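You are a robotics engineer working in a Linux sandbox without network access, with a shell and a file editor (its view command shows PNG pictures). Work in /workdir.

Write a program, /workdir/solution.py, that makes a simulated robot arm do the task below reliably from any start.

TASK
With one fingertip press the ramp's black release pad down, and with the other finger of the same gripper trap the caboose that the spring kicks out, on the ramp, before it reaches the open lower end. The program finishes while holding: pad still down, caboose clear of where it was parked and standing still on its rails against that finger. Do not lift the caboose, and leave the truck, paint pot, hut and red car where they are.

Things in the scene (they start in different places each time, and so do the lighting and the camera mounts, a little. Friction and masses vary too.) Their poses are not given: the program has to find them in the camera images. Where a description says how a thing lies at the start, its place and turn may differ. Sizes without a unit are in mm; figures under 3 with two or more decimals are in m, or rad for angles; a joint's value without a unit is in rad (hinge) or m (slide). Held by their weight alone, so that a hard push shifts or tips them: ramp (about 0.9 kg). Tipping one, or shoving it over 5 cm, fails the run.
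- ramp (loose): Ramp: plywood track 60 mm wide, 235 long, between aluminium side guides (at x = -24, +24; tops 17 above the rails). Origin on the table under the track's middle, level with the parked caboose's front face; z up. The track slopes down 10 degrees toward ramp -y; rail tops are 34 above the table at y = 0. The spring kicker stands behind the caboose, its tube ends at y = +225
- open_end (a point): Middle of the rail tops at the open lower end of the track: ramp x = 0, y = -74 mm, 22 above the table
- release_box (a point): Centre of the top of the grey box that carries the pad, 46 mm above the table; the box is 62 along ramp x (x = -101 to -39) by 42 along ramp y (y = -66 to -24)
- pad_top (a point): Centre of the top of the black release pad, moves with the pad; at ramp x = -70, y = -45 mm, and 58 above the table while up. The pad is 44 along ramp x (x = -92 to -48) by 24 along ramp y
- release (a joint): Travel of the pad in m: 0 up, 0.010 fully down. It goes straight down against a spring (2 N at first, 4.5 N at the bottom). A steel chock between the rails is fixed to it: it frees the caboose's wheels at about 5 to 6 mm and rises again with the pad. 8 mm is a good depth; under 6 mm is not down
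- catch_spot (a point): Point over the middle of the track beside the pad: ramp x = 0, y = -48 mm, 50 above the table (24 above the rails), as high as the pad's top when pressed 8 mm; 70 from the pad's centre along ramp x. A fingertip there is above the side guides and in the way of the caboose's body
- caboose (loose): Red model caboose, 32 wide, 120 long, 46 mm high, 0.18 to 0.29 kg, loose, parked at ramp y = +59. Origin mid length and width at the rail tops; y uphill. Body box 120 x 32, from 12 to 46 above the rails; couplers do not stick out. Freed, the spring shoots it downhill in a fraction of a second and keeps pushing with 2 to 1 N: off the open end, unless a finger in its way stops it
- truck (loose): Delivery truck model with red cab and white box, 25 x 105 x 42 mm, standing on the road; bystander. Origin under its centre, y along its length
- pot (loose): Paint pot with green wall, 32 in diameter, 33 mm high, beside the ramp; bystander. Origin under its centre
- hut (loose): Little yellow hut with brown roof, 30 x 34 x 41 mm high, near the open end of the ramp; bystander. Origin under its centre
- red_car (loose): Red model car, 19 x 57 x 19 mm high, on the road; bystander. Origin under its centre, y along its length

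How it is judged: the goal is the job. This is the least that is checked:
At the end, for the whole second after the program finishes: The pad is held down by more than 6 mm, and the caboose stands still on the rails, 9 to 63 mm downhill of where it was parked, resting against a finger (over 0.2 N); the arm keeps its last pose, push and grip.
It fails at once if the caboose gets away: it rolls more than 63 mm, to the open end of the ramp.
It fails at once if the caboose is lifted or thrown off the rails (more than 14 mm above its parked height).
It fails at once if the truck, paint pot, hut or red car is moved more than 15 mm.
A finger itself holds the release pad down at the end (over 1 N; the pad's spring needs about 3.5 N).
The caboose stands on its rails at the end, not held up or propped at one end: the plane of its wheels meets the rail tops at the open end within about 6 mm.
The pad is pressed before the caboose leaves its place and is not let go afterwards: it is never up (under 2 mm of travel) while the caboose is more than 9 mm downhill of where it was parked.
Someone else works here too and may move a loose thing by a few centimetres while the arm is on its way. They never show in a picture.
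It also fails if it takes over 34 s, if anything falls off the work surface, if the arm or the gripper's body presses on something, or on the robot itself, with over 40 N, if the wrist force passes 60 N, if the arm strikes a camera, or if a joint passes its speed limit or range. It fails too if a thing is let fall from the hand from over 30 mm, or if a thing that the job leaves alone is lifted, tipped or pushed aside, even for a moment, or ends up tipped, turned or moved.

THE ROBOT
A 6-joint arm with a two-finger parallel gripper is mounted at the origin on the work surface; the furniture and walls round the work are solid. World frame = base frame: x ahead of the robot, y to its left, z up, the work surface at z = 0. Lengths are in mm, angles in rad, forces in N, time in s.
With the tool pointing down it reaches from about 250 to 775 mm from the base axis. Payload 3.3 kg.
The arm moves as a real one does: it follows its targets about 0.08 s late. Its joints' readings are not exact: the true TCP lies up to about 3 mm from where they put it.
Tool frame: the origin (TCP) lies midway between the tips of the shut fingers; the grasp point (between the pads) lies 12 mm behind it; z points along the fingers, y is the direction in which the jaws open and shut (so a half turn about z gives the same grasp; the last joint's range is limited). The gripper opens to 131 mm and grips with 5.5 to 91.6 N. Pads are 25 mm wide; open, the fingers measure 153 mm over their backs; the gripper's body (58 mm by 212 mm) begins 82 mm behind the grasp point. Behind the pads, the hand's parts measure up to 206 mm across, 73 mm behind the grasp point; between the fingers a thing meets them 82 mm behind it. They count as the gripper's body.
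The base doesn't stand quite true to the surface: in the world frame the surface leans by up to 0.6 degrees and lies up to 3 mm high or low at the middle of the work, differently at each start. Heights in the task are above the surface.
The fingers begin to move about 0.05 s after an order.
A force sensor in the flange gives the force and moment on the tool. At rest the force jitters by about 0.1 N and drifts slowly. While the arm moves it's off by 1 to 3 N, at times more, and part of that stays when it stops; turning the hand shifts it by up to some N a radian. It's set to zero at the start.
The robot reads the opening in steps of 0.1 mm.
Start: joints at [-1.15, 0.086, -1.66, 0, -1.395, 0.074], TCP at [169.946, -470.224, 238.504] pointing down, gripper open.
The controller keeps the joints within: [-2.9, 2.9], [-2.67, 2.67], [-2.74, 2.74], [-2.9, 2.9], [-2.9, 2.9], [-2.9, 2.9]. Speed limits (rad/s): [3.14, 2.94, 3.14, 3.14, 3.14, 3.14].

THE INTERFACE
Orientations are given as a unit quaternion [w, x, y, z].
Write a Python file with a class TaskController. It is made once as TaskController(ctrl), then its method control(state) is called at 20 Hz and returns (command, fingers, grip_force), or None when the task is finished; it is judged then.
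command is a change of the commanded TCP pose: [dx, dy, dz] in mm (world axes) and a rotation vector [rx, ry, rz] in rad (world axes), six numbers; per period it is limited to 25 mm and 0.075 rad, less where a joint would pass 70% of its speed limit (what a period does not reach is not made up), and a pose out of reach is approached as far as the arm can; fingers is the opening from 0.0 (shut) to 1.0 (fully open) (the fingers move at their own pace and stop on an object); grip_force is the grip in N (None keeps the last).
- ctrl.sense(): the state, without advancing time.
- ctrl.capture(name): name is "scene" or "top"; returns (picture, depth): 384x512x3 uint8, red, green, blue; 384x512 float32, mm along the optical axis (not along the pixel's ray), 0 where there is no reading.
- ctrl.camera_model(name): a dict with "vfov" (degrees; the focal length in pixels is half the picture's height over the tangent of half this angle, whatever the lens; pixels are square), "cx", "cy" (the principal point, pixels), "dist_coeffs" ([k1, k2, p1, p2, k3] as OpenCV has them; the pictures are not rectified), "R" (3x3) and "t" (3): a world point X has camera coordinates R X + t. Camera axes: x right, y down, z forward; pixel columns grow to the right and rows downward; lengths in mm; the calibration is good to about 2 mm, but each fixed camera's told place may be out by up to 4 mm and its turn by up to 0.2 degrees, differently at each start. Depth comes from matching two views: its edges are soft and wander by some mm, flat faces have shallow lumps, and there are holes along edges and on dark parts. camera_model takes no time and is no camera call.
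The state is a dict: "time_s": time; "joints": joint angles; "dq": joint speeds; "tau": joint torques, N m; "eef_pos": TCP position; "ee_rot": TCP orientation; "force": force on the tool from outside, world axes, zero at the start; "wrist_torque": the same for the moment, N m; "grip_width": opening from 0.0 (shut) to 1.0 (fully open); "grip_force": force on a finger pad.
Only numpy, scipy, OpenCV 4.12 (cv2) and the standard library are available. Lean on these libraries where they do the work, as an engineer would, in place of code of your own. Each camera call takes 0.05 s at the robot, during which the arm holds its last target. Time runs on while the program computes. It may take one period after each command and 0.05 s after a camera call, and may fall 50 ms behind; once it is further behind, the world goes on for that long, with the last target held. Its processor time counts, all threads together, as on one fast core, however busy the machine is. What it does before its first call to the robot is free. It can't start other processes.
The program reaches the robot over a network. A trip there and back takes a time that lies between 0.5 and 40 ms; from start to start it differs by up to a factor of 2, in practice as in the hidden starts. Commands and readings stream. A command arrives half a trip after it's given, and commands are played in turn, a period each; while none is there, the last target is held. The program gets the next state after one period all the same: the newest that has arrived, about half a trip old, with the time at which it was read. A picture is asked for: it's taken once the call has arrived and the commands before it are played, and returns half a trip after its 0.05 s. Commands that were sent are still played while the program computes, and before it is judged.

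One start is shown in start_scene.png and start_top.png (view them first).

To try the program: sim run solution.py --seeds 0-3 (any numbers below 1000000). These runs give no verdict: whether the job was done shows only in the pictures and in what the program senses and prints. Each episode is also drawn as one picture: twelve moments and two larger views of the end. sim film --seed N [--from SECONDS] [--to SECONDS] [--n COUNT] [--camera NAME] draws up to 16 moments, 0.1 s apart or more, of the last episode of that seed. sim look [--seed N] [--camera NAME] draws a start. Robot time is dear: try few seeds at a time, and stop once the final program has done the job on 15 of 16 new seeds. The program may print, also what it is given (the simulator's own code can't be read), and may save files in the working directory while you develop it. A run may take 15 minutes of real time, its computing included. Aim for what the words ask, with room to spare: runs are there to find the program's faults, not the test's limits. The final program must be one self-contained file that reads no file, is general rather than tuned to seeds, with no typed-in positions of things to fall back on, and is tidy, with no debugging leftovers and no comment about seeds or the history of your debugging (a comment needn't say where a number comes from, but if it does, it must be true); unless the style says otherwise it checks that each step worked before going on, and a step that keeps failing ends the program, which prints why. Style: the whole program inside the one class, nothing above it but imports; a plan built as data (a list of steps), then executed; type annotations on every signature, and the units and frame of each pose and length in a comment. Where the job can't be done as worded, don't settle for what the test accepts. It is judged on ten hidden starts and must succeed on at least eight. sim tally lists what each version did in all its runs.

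View /workdir/start_scene.png

View /workdir/start_top.png

```bash
cd /workdir; ls -la; sim --help; sim run --help; sim look --help; sim film --help; nproc; python3 -V
```

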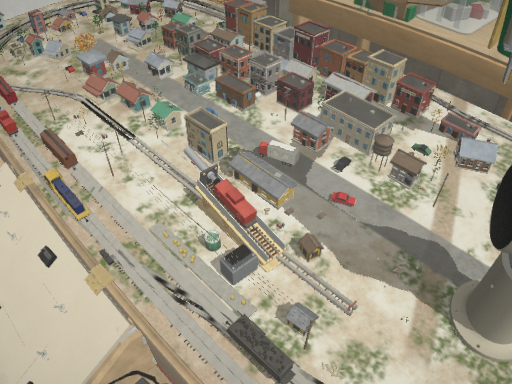

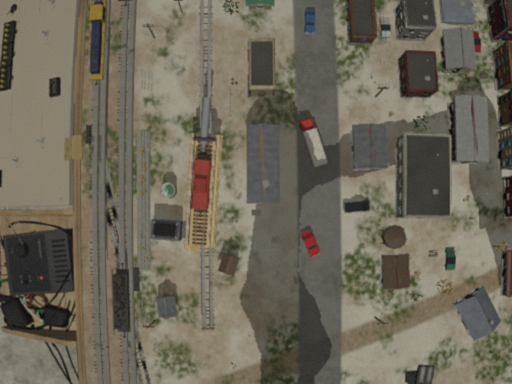

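```text
total 668
drwxr-xr-x  3 agent agent   4096 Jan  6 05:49 .
drwxr-xr-x 23 root  root    4096 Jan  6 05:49 ..
drwxr-xr-x  2 agent agent   4096 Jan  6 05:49 pics
-rw-r--r--  1 agent agent 357666 Jan  1  1970 start_scene.png
-rw-r--r--  1 agent agent 311046 Jan  1  1970 start_top.png
usage: sim [-h] {run,look,film,tally} ...

positional arguments:
  {run,look,film,tally}

options:
  -h, --help            show this help message and exit
usage: sim run [-h] [--seeds SEEDS] [--film] program

positional arguments:
  program

options:
  -h, --help     show this help message and exit
  --seeds SEEDS
  --film
usage: sim look [-h] [--seed SEED] [--camera CAMERA]

options:
  -h, --help       show this help message and exit
  --seed SEED
  --camera CAMERA
usage: sim film [-h] [--seed SEED] [--from START] [--to STOP] [--n N]
                [--camera CAMERA]

options:
  -h, --help       show this help message and exit
  --seed SEED
  --from START
  --to STOP
  --n N
  --camera CAMERA
4
Python 3.13.15
```

```bash
cd /workdir; mkdir -p data; cat > grab.py <<'E'
import numpy as np, pickle, time, os
class TaskController:
    def __init__(s, ctrl): s.c=ctrl
    def control(s, st):
        d={'state':st}
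        for n in ('scene','top'):
            d[n]=[s.c.capture(n) for _ in range(3)]
            d[n+'_m']=s.c.camera_model(n)
        k=len(os.listdir('data'))
        pickle.dump(d,open(f'data/d{k}.pkl','wb'))
        print(k,st,d['scene_m'],d['top_m'])
        return None
E
sim run grab.py --seeds 0-5; ls data pics; sim tally
```

```text
seed 0: ran (1.84 s)
  peaks (forces smoothed over 0.04 s; joint_speed as a share of its limit): {'wrist_N': 0.02, 'joint_speed': 0.0}
  printed:
    0 {'time_s': 0.0, 'joints': array([-1.15001072e+00,  8.64881346e-02, -1.66076652e+00,  1.18916894e-04,
           -1.39520329e+00,  7.39678578e-02]), 'dq': array([ 0.00148095, -0.00072263, -0.00371471, -0.00127953, -0.0013612 ,
            0.00022085]), 'tau': array([-6.15324635e-02, -2.22366510e+01,  2.30901913e+01, -9.89616729e-01,
            2.04184641e-02,  2.84817706e-03]), 'eef_pos': array([ 169.88878448, -470.00934786,  238.08803946]), 'ee_rot': array([-2.71973564e-04,  8.18500739e-01, -5.74505309e-01, -3.41525516e-04]), 'force': array([0., 0., 0.]), 'wrist_torque': array([-6.27189659e-05, -8.82475888e-04,  5.33818842e-04]), 'grip_force': 0.0, 'grip_width': 0.9998932764140877} {'vfov': 51.81914142796512, 'cx': 258.3722542479078, 'cy': 191.35294609561763, 'dist_coeffs': array([-0.14133697,  0.        ,  0.        ,  0.        ,  0.        ]), 'R': array([[-0.76998864, -0.63764682, -0.02289177],
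           [-0.42379446,  0.5379135 , -0.72872993],
           [ 0.47698611, -0.55141236, -0.68441848]]), 't': array([440.29658146, 219.00105945, 680.58736385])} {'vfov': 32.693216427188865, 'cx': 246.07890241597488, 'cy': 186.06907974796945, 'dist_coeffs': array([-0.38377449,  0.        ,  0.        ,  0.        ,  0.        ]), 'R': array([[ 0.00410524, -0.99998431, -0.00381145],
           [-0.99760366, -0.00383216, -0.06908147],
           [ 0.06906578,  0.00408592, -0.99760374]]), 't': array([ 107.48582381,  538.78638876, 1344.84810606])}
seed 1: ran (1.82 s)
  peaks (forces smoothed over 0.04 s; joint_speed as a share of its limit): {'wrist_N': 0.02, 'joint_speed': 0.0}
  printed:
    1 {'time_s': 0.0, 'joints': array([-1.15000142e+00,  8.65030959e-02, -1.66078684e+00,  1.00147946e-04,
           -1.39519781e+00,  7.40072379e-02]), 'dq': array([-5.04445434e-04,  5.60538385e-04, -2.35643814e-03, -5.19026753e-05,
            2.98940010e-03,  2.06569702e-03]), 'tau': array([ 1.74367062e-01, -2.23123414e+01,  2.30741707e+01, -9.53917500e-01,
            2.03395673e-02,  6.62230363e-03]), 'eef_pos': array([ 169.88429602, -470.00373535,  238.07207188]), 'ee_rot': array([-2.71666191e-04,  8.18493035e-01, -5.74516273e-01, -3.59062432e-04]), 'force': array([0., 0., 0.]), 'wrist_torque': array([0.0102284 , 0.00681854, 0.00385417]), 'grip_force': 0.0, 'grip_width': 0.9998932764140877} {'vfov': 51.81914142796512, 'cx': 258.3722542479078, 'cy': 191.35294609561763, 'dist_coeffs': array([-0.14133697,  0.        ,  0.        ,  0.        ,  0.        ]), 'R': array([[-0.73103871, -0.68233077,  0.00266955],
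           [-0.4694146 ,  0.50007647, -0.72771798],
           [ 0.49520939, -0.53324314, -0.68587128]]), 't': array([473.67475518, 244.03845179, 672.76704518])} {'vfov': 32.693216427188865, 'cx': 246.07890241597488, 'cy': 186.06907974796945, 'dist_coeffs': array([-0.38377449,  0.        ,  0.        ,  0.        ,  0.        ]), 'R': array([[-0.01931424, -0.99978355,  0.00773419],
           [-0.99915741,  0.0190208 , -0.03636873],
           [ 0.03621375, -0.00843011, -0.99930851]]), 't': array([  99.22568157,  505.22345055, 1357.39849446])}
seed 2: ran (1.84 s)
  peaks (forces smoothed over 0.04 s; joint_speed as a share of its limit): {'wrist_N': 0.03, 'joint_speed': 0.0}
  printed:
    3 {'time_s': 0.0, 'joints': array([-1.14997463e+00,  8.65022926e-02, -1.66077989e+00,  1.18489106e-04,
           -1.39521545e+00,  7.40193237e-02]), 'dq': array([-0.00081054, -0.00112133,  0.00092502,  0.00064203,  0.00188   ,
           -0.00172422]), 'tau': array([-1.15858812e-01, -2.22390504e+01,  1.91467221e+01, -9.97878063e-01,
            2.25729989e-02, -5.01346963e-03]), 'eef_pos': array([ 169.9012919 , -469.99362634,  238.0747997 ]), 'ee_rot': array([-2.81943983e-04,  8.18496335e-01, -5.74511568e-01, -3.58683334e-04]), 'force': array([0., 0., 0.]), 'wrist_torque': array([-0.00015702,  0.00148596,  0.00112055]), 'grip_force': 0.0, 'grip_width': 0.9998932764140877} {'vfov': 51.81914142796512, 'cx': 258.3722542479078, 'cy': 191.35294609561763, 'dist_coeffs': array([-0.14133697,  0.        ,  0.        ,  0.        ,  0.        ]), 'R': array([[-0.74260651, -0.6697139 , -0.0043424 ],
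           [-0.45845117,  0.51305487, -0.72567019],
           [ 0.48821931, -0.53689663, -0.68802901]]), 't': array([437.05832592, 238.33091614, 679.78557973])} {'vfov': 32.693216427188865, 'cx': 246.07890241597488, 'cy': 186.06907974796945, 'dist_coeffs': array([-0.38377449,  0.        ,  0.        ,  0.        ,  0.        ]), 'R': array([[-0.02908144, -0.99951361, -0.0112611 ],
           [-0.99730042,  0.02977328, -0.06712241],
           [ 0.06742505,  0.00927868, -0.9976812 ]]), 't': array([ 112.17654932,  518.5133522 , 1366.52966501])}
seed 3: ran (1.76 s)
  peaks (forces smoothed over 0.04 s; joint_speed as a share of its limit): {'wrist_N': 0.02, 'joint_speed': 0.0}
  printed:
    2 {'time_s': 0.0, 'joints': array([-1.14998662e+00,  8.65032174e-02, -1.66079214e+00,  1.19155893e-04,
           -1.39517585e+00,  7.39996218e-02]), 'dq': array([-0.00115681,  0.00150598, -0.00033427,  0.00154136,  0.00028577,
           -0.00118613]), 'tau': array([-2.21909204e-01, -2.24596796e+01,  2.30380843e+01, -1.00871644e+00,
            3.22517824e-03, -9.90403823e-04]), 'eef_pos': array([ 169.89932307, -470.00329706,  238.06860109]), 'ee_rot': array([-2.75461657e-04,  8.18498520e-01, -5.74508464e-01, -3.47165771e-04]), 'force': array([0., 0., 0.]), 'wrist_torque': array([-0.00805225,  0.0012612 ,  0.00613843]), 'grip_force': 0.0, 'grip_width': 0.9998932764140877} {'vfov': 51.81914142796512, 'cx': 258.3722542479078, 'cy': 191.35294609561763, 'dist_coeffs': array([-0.14133697,  0.        ,  0.        ,  0.        ,  0.        ]), 'R': array([[-0.72616681, -0.68747154,  0.00803979],
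           [-0.47384493,  0.49197453, -0.73036433],
           [ 0.49814932, -0.53417595, -0.68301048]]), 't': array([449.12139536, 247.08653728, 677.73900773])} {'vfov': 32.693216427188865, 'cx': 246.07890241597488, 'cy': 186.06907974796945, 'dist_coeffs': array([-0.38377449,  0.        ,  0.        ,  0.        ,  0.        ]), 'R': array([[-0.01253303, -0.99989495, -0.00728131],
           [-0.99798   ,  0.01296192, -0.06219255],
           [ 0.0622804 ,  0.00648714, -0.99803761]]), 't': array([ 104.70037612,  516.91004779, 1362.10435606])}
seed 4: ran (1.77 s)
  peaks (forces smoothed over 0.04 s; joint_speed as a share of its limit): {'wrist_N': 0.03, 'joint_speed': 0.0}
  printed:
    4 {'time_s': 0.0, 'joints': array([-1.14999687e+00,  8.65036849e-02, -1.66078371e+00,  1.24758146e-04,
           -1.39519366e+00,  7.39987648e-02]), 'dq': array([-0.0002008 ,  0.00068332,  0.0003707 , -0.00189389, -0.00265118,
            0.00066847]), 'tau': array([ 1.40840782e-01, -2.85707557e+01,  1.91131156e+01, -9.57834222e-01,
           -4.59009646e-04, -3.92097036e-03]), 'eef_pos': array([ 169.89518163, -470.00184627,  238.07201353]), 'ee_rot': array([-2.80355763e-04,  8.18495539e-01, -5.74512708e-01, -3.49980535e-04]), 'force': array([0., 0., 0.]), 'wrist_torque': array([ 0.00142841, -0.00267159,  0.01250175]), 'grip_force': 0.0, 'grip_width': 0.9998932764140877} {'vfov': 51.81914142796512, 'cx': 258.3722542479078, 'cy': 191.35294609561763, 'dist_coeffs': array([-0.14133697,  0.        ,  0.        ,  0.        ,  0.        ]), 'R': array([[-0.74673468, -0.66502885,  0.01113322],
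           [-0.46594358,  0.51109817, -0.72227089],
           [ 0.47464081, -0.54453217, -0.69152065]]), 't': array([459.01354911, 245.15748305, 704.63465467])} {'vfov': 32.693216427188865, 'cx': 246.07890241597488, 'cy': 186.06907974796945, 'dist_coeffs': array([-0.38377449,  0.        ,  0.        ,  0.        ,  0.        ]), 'R': array([[-0.03156119, -0.99946566,  0.00850267],
           [-0.99735739,  0.03093538, -0.06573617],
           [ 0.06543801, -0.01055491, -0.99780081]]), 't': array([ 103.85544395,  542.0407506 , 1342.67413045])}
seed 5: ran (1.76 s)
  peaks (forces smoothed over 0.04 s; joint_speed as a share of its limit): {'wrist_N': 0.02, 'joint_speed': 0.0}
  printed:
    5 {'time_s': 0.0, 'joints': array([-1.14998824e+00,  8.64841113e-02, -1.66078828e+00,  9.34478652e-05,
           -1.39519429e+00,  7.39799661e-02]), 'dq': array([ 0.00073412,  0.00294471, -0.00111789, -0.00239226,  0.00056372,
           -0.00017491]), 'tau': array([-1.01606284e-01, -2.83145139e+01,  1.91535106e+01, -9.88432127e-01,
            2.25943529e-02,  3.23043198e-03]), 'eef_pos': array([ 169.88898258, -470.0037518 ,  238.08119892]), 'ee_rot': array([-2.63438599e-04,  8.18504996e-01, -5.74499241e-01, -3.51704733e-04]), 'force': array([0., 0., 0.]), 'wrist_torque': array([-0.01203157, -0.00423164, -0.00102646]), 'grip_force': 0.0, 'grip_width': 0.9998932764140877} {'vfov': 51.81914142796512, 'cx': 258.3722542479078, 'cy': 191.35294609561763, 'dist_coeffs': array([-0.14133697,  0.        ,  0.        ,  0.        ,  0.        ]), 'R': array([[-0.73404889, -0.67892222, -0.01538979],
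           [-0.43882033,  0.49150307, -0.75223763],
           [ 0.51827497, -0.54542585, -0.65871216]]), 't': array([474.88514483, 251.20554519, 666.95094726])} {'vfov': 32.693216427188865, 'cx': 246.07890241597488, 'cy': 186.06907974796945, 'dist_coeffs': array([-0.38377449,  0.        ,  0.        ,  0.        ,  0.        ]), 'R': array([[-0.01851798, -0.99980927, -0.00620512],
           [-0.99687925,  0.01893934, -0.07663593],
           [ 0.07673884,  0.00476661, -0.99703983]]), 't': array([ 103.7816558 ,  526.30624635, 1362.68905858])}
6 run
data:
d0.pkl
d1.pkl
d2.pkl
d3.pkl
d4.pkl
d5.pkl

pics:
version 1, grab.py: 6 runs, on seeds 0-5; peak wrist force 0 N, highest fall 0 mm, largest shift of a thing to be left alone 0 mm
The program as it stands hasn't run.
```

```bash
cd /workdir; cat > v.py <<'E'
import pickle,numpy as np,cv2
rows=[];rows2=[]
for k in range(6):
    d=pickle.load(open(f'data/d{k}.pkl','rb'))
    rows.append(d['top'][0][0][:,:,::-1]); rows2.append(d['scene'][0][0][:,:,::-1])
cv2.imwrite('a.png',np.vstack([np.hstack(rows[:3]),np.hstack(rows[3:])]))
cv2.imwrite('b.png',np.vstack([np.hstack(rows2[:3]),np.hstack(rows2[3:])]))
E
python3 v.py
```

View /workdir/a.png

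View /workdir/b.png

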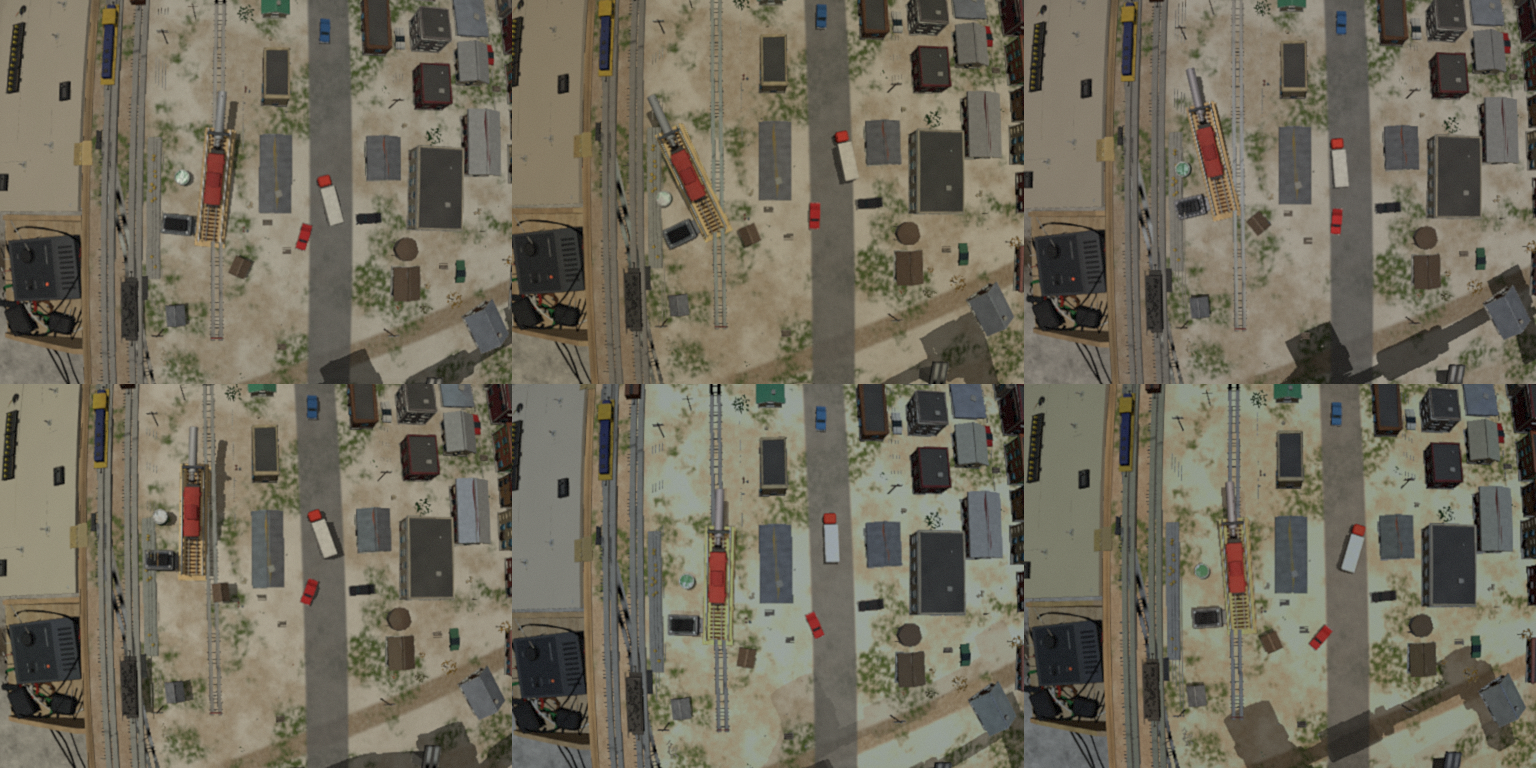

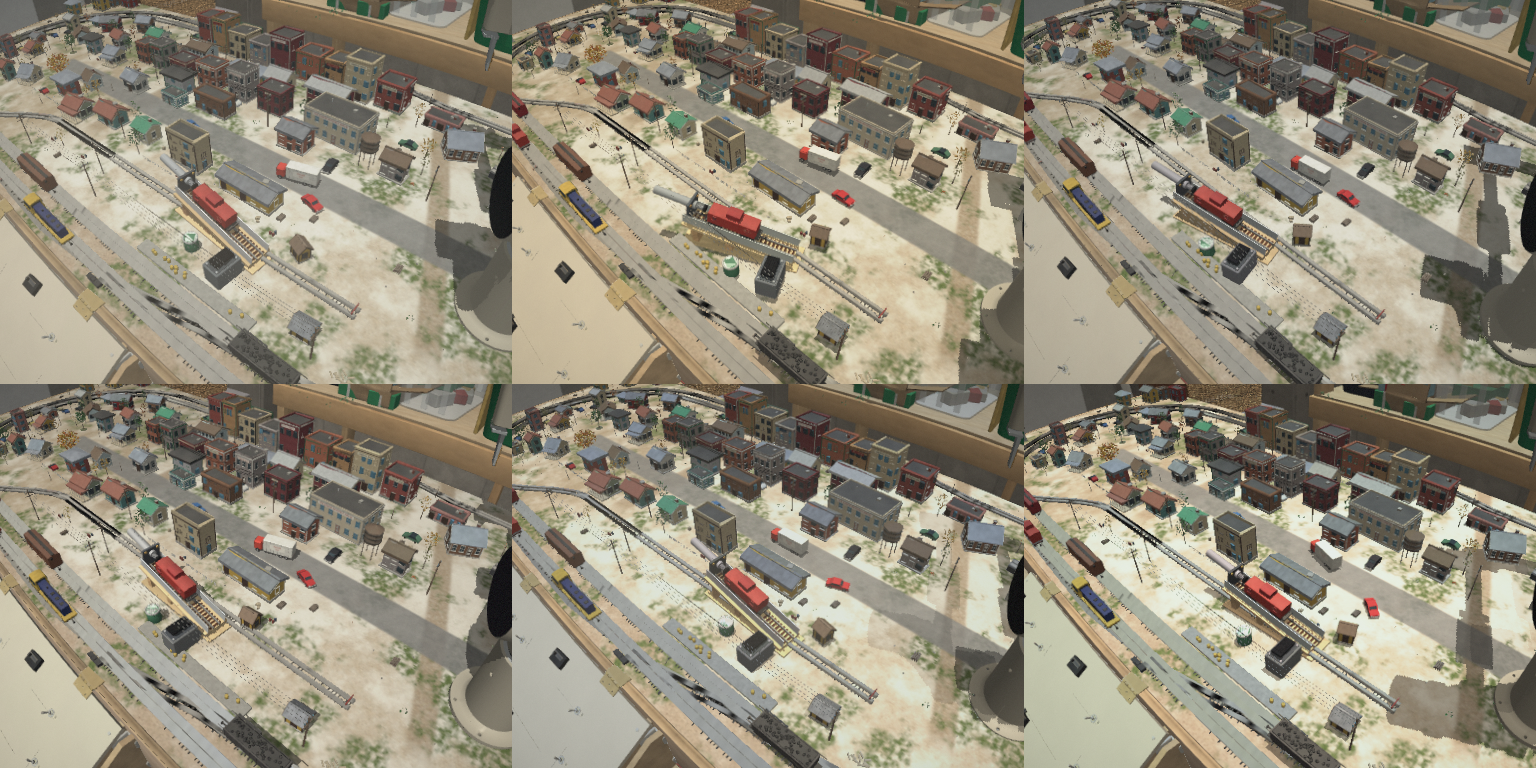

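```bash
cd /workdir; cat > common.py <<'E'
import pickle,numpy as np,cv2
def K(m):
    f=192/np.tan(np.radians(m['vfov'])/2); return np.array([[f,0,m['cx']],[0,f,m['cy']],[0,0,1]])
def cloud(m,dep):
    u,v=np.meshgrid(np.arange(512.),np.arange(384.))
    r=cv2.undistortPointsIter(np.stack([u,v],-1).reshape(-1,1,2),K(m),m['dist_coeffs'],None,None,(3,30,1e-6)).reshape(384,512,2)
    P=np.dstack([r*dep[...,None],dep])
    return (P-m['t'])@m['R']
E
cat > v.py <<'E'
from common import *
out=[]
for k in (0,1,4):
    d=pickle.load(open(f'data/d{k}.pkl','rb'))
    row=[]
    for n,(x0,y0) in (('top',(130,80)),('scene',(130,140))):
        im,dep=d[n][0]; m=d[n+'_m']; P=cloud(m,dep)
        print(n,-m['R'].T@m['t'], np.median(np.abs(dep-d[n][1][1])), np.std(im.astype(float)-d[n][1][0]))
        z=cv2.applyColorMap(np.clip((P[...,2]+10)*2.2,0,255).astype(np.uint8),cv2.COLORMAP_TURBO); z[dep==0]=0
        for a in (im[:,:,::-1],z):
            row.append(cv2.resize(a[y0:y0+180,x0:x0+160],None,fx=3,fy=3,interpolation=cv2.INTER_NEAREST))
    out.append(np.hstack(row))
cv2.imwrite('a.png',np.vstack(out))
E
python3 v.py
```

View /workdir/a.png

```text
top [ 444.17103422  104.05391749 1379.2553346 ] 3.5462646 2.3875609274163154
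scene [107.20407941 538.23437467 635.47836061] 2.193695 1.2954397288518265
top [ 457.55773438  101.03746239 1374.06677223] 3.5559082 2.4700323932754933
scene [127.6692373  559.91338153 637.7582675 ] 2.2302246 1.2849332108692626
top [ 456.02422722  101.20351512 1374.46997124] 3.5065918 2.463318720195055
scene [122.54252681 563.65395019 659.22923166] 2.2541504 1.3215365657735818
```

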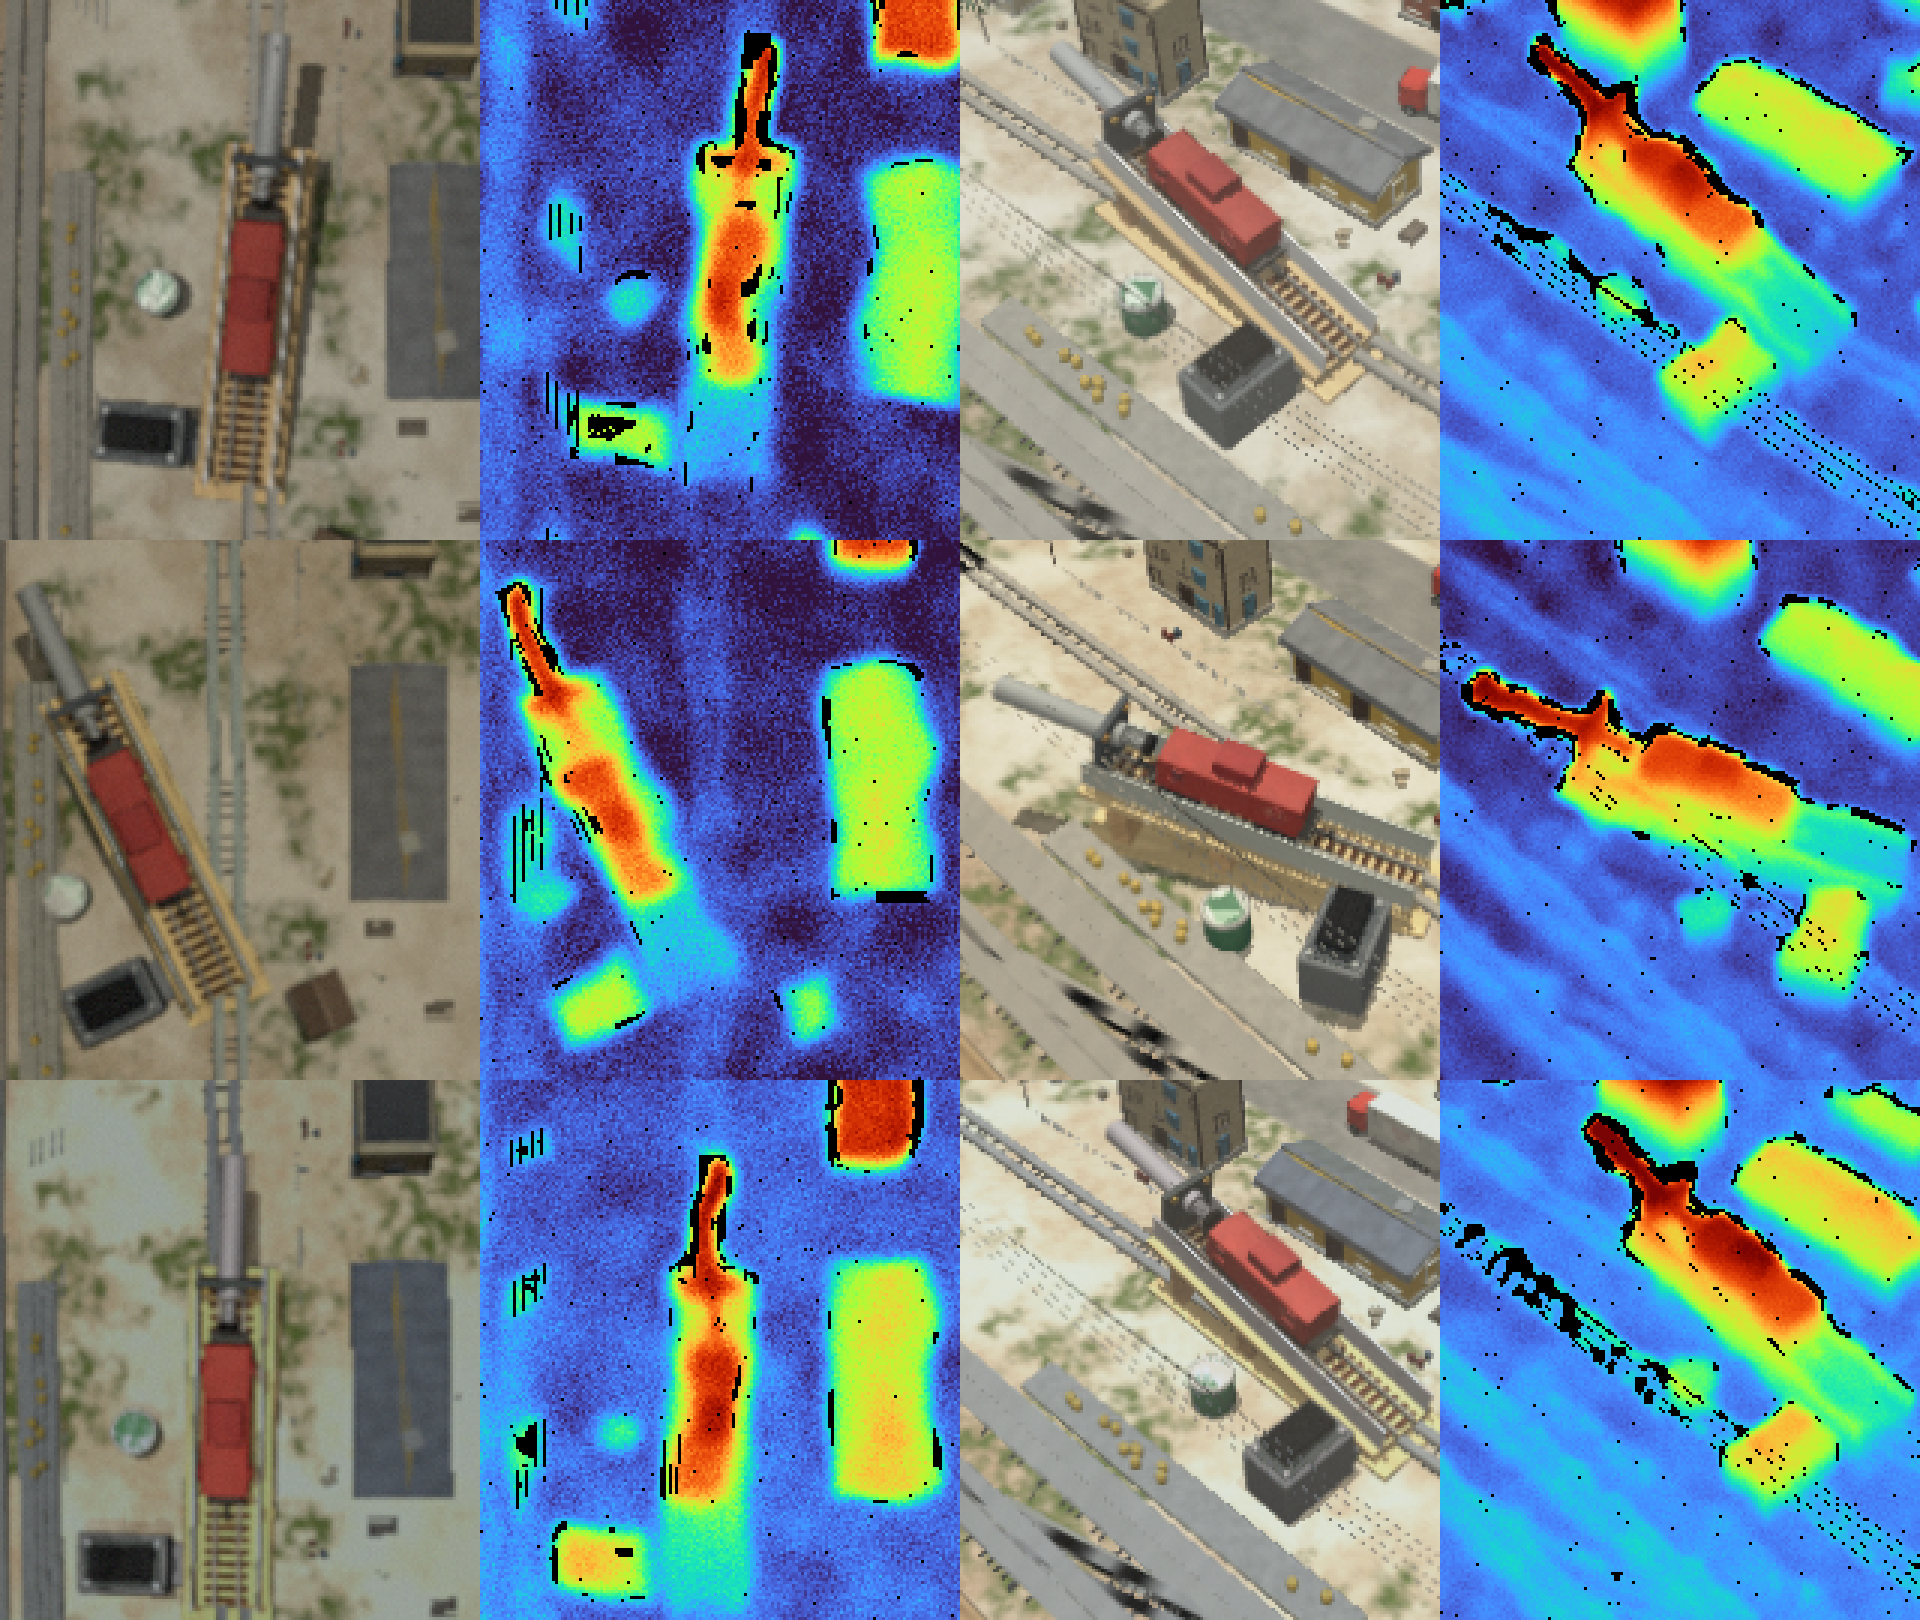

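```bash
cd /workdir; cat > v.py <<'E'
from common import *
from scipy import ndimage
S,C=np.sin(np.radians(10)),np.cos(np.radians(10))
def proj(m,P):
    return cv2.projectPoints(P.reshape(-1,3).astype(float),cv2.Rodrigues(m['R'])[0],m['t'],K(m),m['dist_coeffs'])[0].reshape(*P.shape[:-1],2)
def W(p,P):
    c,s=np.cos(p[2]),np.sin(p[2]); return P@np.array([[c,s,0],[-s,c,0],[0,0,1]])+[p[0],p[1],0]
def rect(x0,x1,y0,y1,z): return np.array([[x0,y0,z],[x1,y0,z],[x1,y1,z],[x0,y1,z]],float)
def sl(P): return np.c_[P[:,0],P[:,1]*C-P[:,2]*S,34+P[:,1]*S+P[:,2]*C]
out=[]
for k in range(6):
    d=pickle.load(open(f'data/d{k}.pkl','rb'))
    im,dep=d['top'][0]; m=d['top_m']; P=cloud(m,dep); f=im.astype(float)
    red=(f[...,0]-f[...,1:].max(-1))/(f[...,0]+10)
    lab,n=ndimage.label(red>.42)
    best=max(range(1,n+1),key=lambda i:((lab==i)&(P[...,2]>60)&(dep>0)).sum() if (lab==i).sum()>200 else 0)
    Q=cloud(m,np.full_like(dep,np.median(dep[(lab==best)&(dep>0)])))[lab==best]
    c=Q.mean(0); a=np.linalg.svd(Q[:,:2]-c[:2],full_matrices=False)[2][0]; a*=np.sign(a[0])
    p=[*(c[:2]-52*a),np.arctan2(a[1],a[0])-np.pi/2]; print(c,p,len(Q), np.percentile(P[...,2][(dep>0)&(P[...,0]>150)&(P[...,0]<550)&(P[...,1]<400)&(P[...,1]>-550)],[50,99,99.9,100]))
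    for n in('top','scene'):
        m=d[n+'_m']; im=np.mean([x[0] for x in d[n]],0).astype(np.uint8)[:,:,::-1]
        u=proj(m,W(p,np.array([[-30,20,50.]])))[0].astype(int)-60
        z=cv2.resize(im[u[1]:u[1]+120,u[0]:u[0]+120],None,fx=4,fy=4,interpolation=cv2.INTER_CUBIC)
        for R in (rect(-92,-48,-57,-33,58),rect(-101,-39,-66,-24,46),sl(rect(-16,16,0,120,46)),sl(rect(-24,24,-75,160,17))):
            cv2.polylines(z,[((proj(m,W(p,R))-u+.5)*4*16).astype(np.int32)],True,(0,255,0),1,cv2.LINE_AA,4)
        out.append(z)
cv2.imwrite('a.png',np.vstack([np.hstack(out[i:i+4]) for i in (0,4,8)]))
E
python3 v.py
```

View /workdir/a.png

```text
[549.01647982 173.88581977  78.34034586] [np.float64(497.2169475164878), np.float64(178.44744813979509), np.float64(-1.6586328526791778)] 832 [-4.19612438 76.67379043 88.54846696 99.9064352 ]
[529.73336503 229.73411125  76.82307628] [np.float64(482.3514984380045), np.float64(208.3107894279382), np.float64(-1.1461627172379463)] 829 [ 0.11775595 78.70177854 90.33065454 97.7153018 ]
[586.1941407  220.11918856  76.45012827] [np.float64(535.5821202628515), np.float64(208.18506154226947), np.float64(-1.3392298770437479)] 797 [-4.39176394 78.67534921 86.17385855 94.2740149 ]
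[640.56010522 204.45225069  86.31176293] [np.float64(588.6294214975029), np.float64(207.13629386893967), np.float64(-1.6224354888128283)] 792 [  3.44537863  81.59843566  90.63290258 100.41871016]
[529.47532604 169.05074681  84.82328947] [np.float64(477.57059962050903), np.float64(172.19707403509318), np.float64(-1.6313395995800741)] 815 [  8.9896199   88.60716097  98.7741691  104.46301619]
[530.78586006 163.84956865  81.08247654] [np.float64(478.86608849501727), np.float64(160.962126822551), np.float64(-1.5152400246579458)] 795 [  2.26674606  80.48305652  94.2044808  102.49301917]
```

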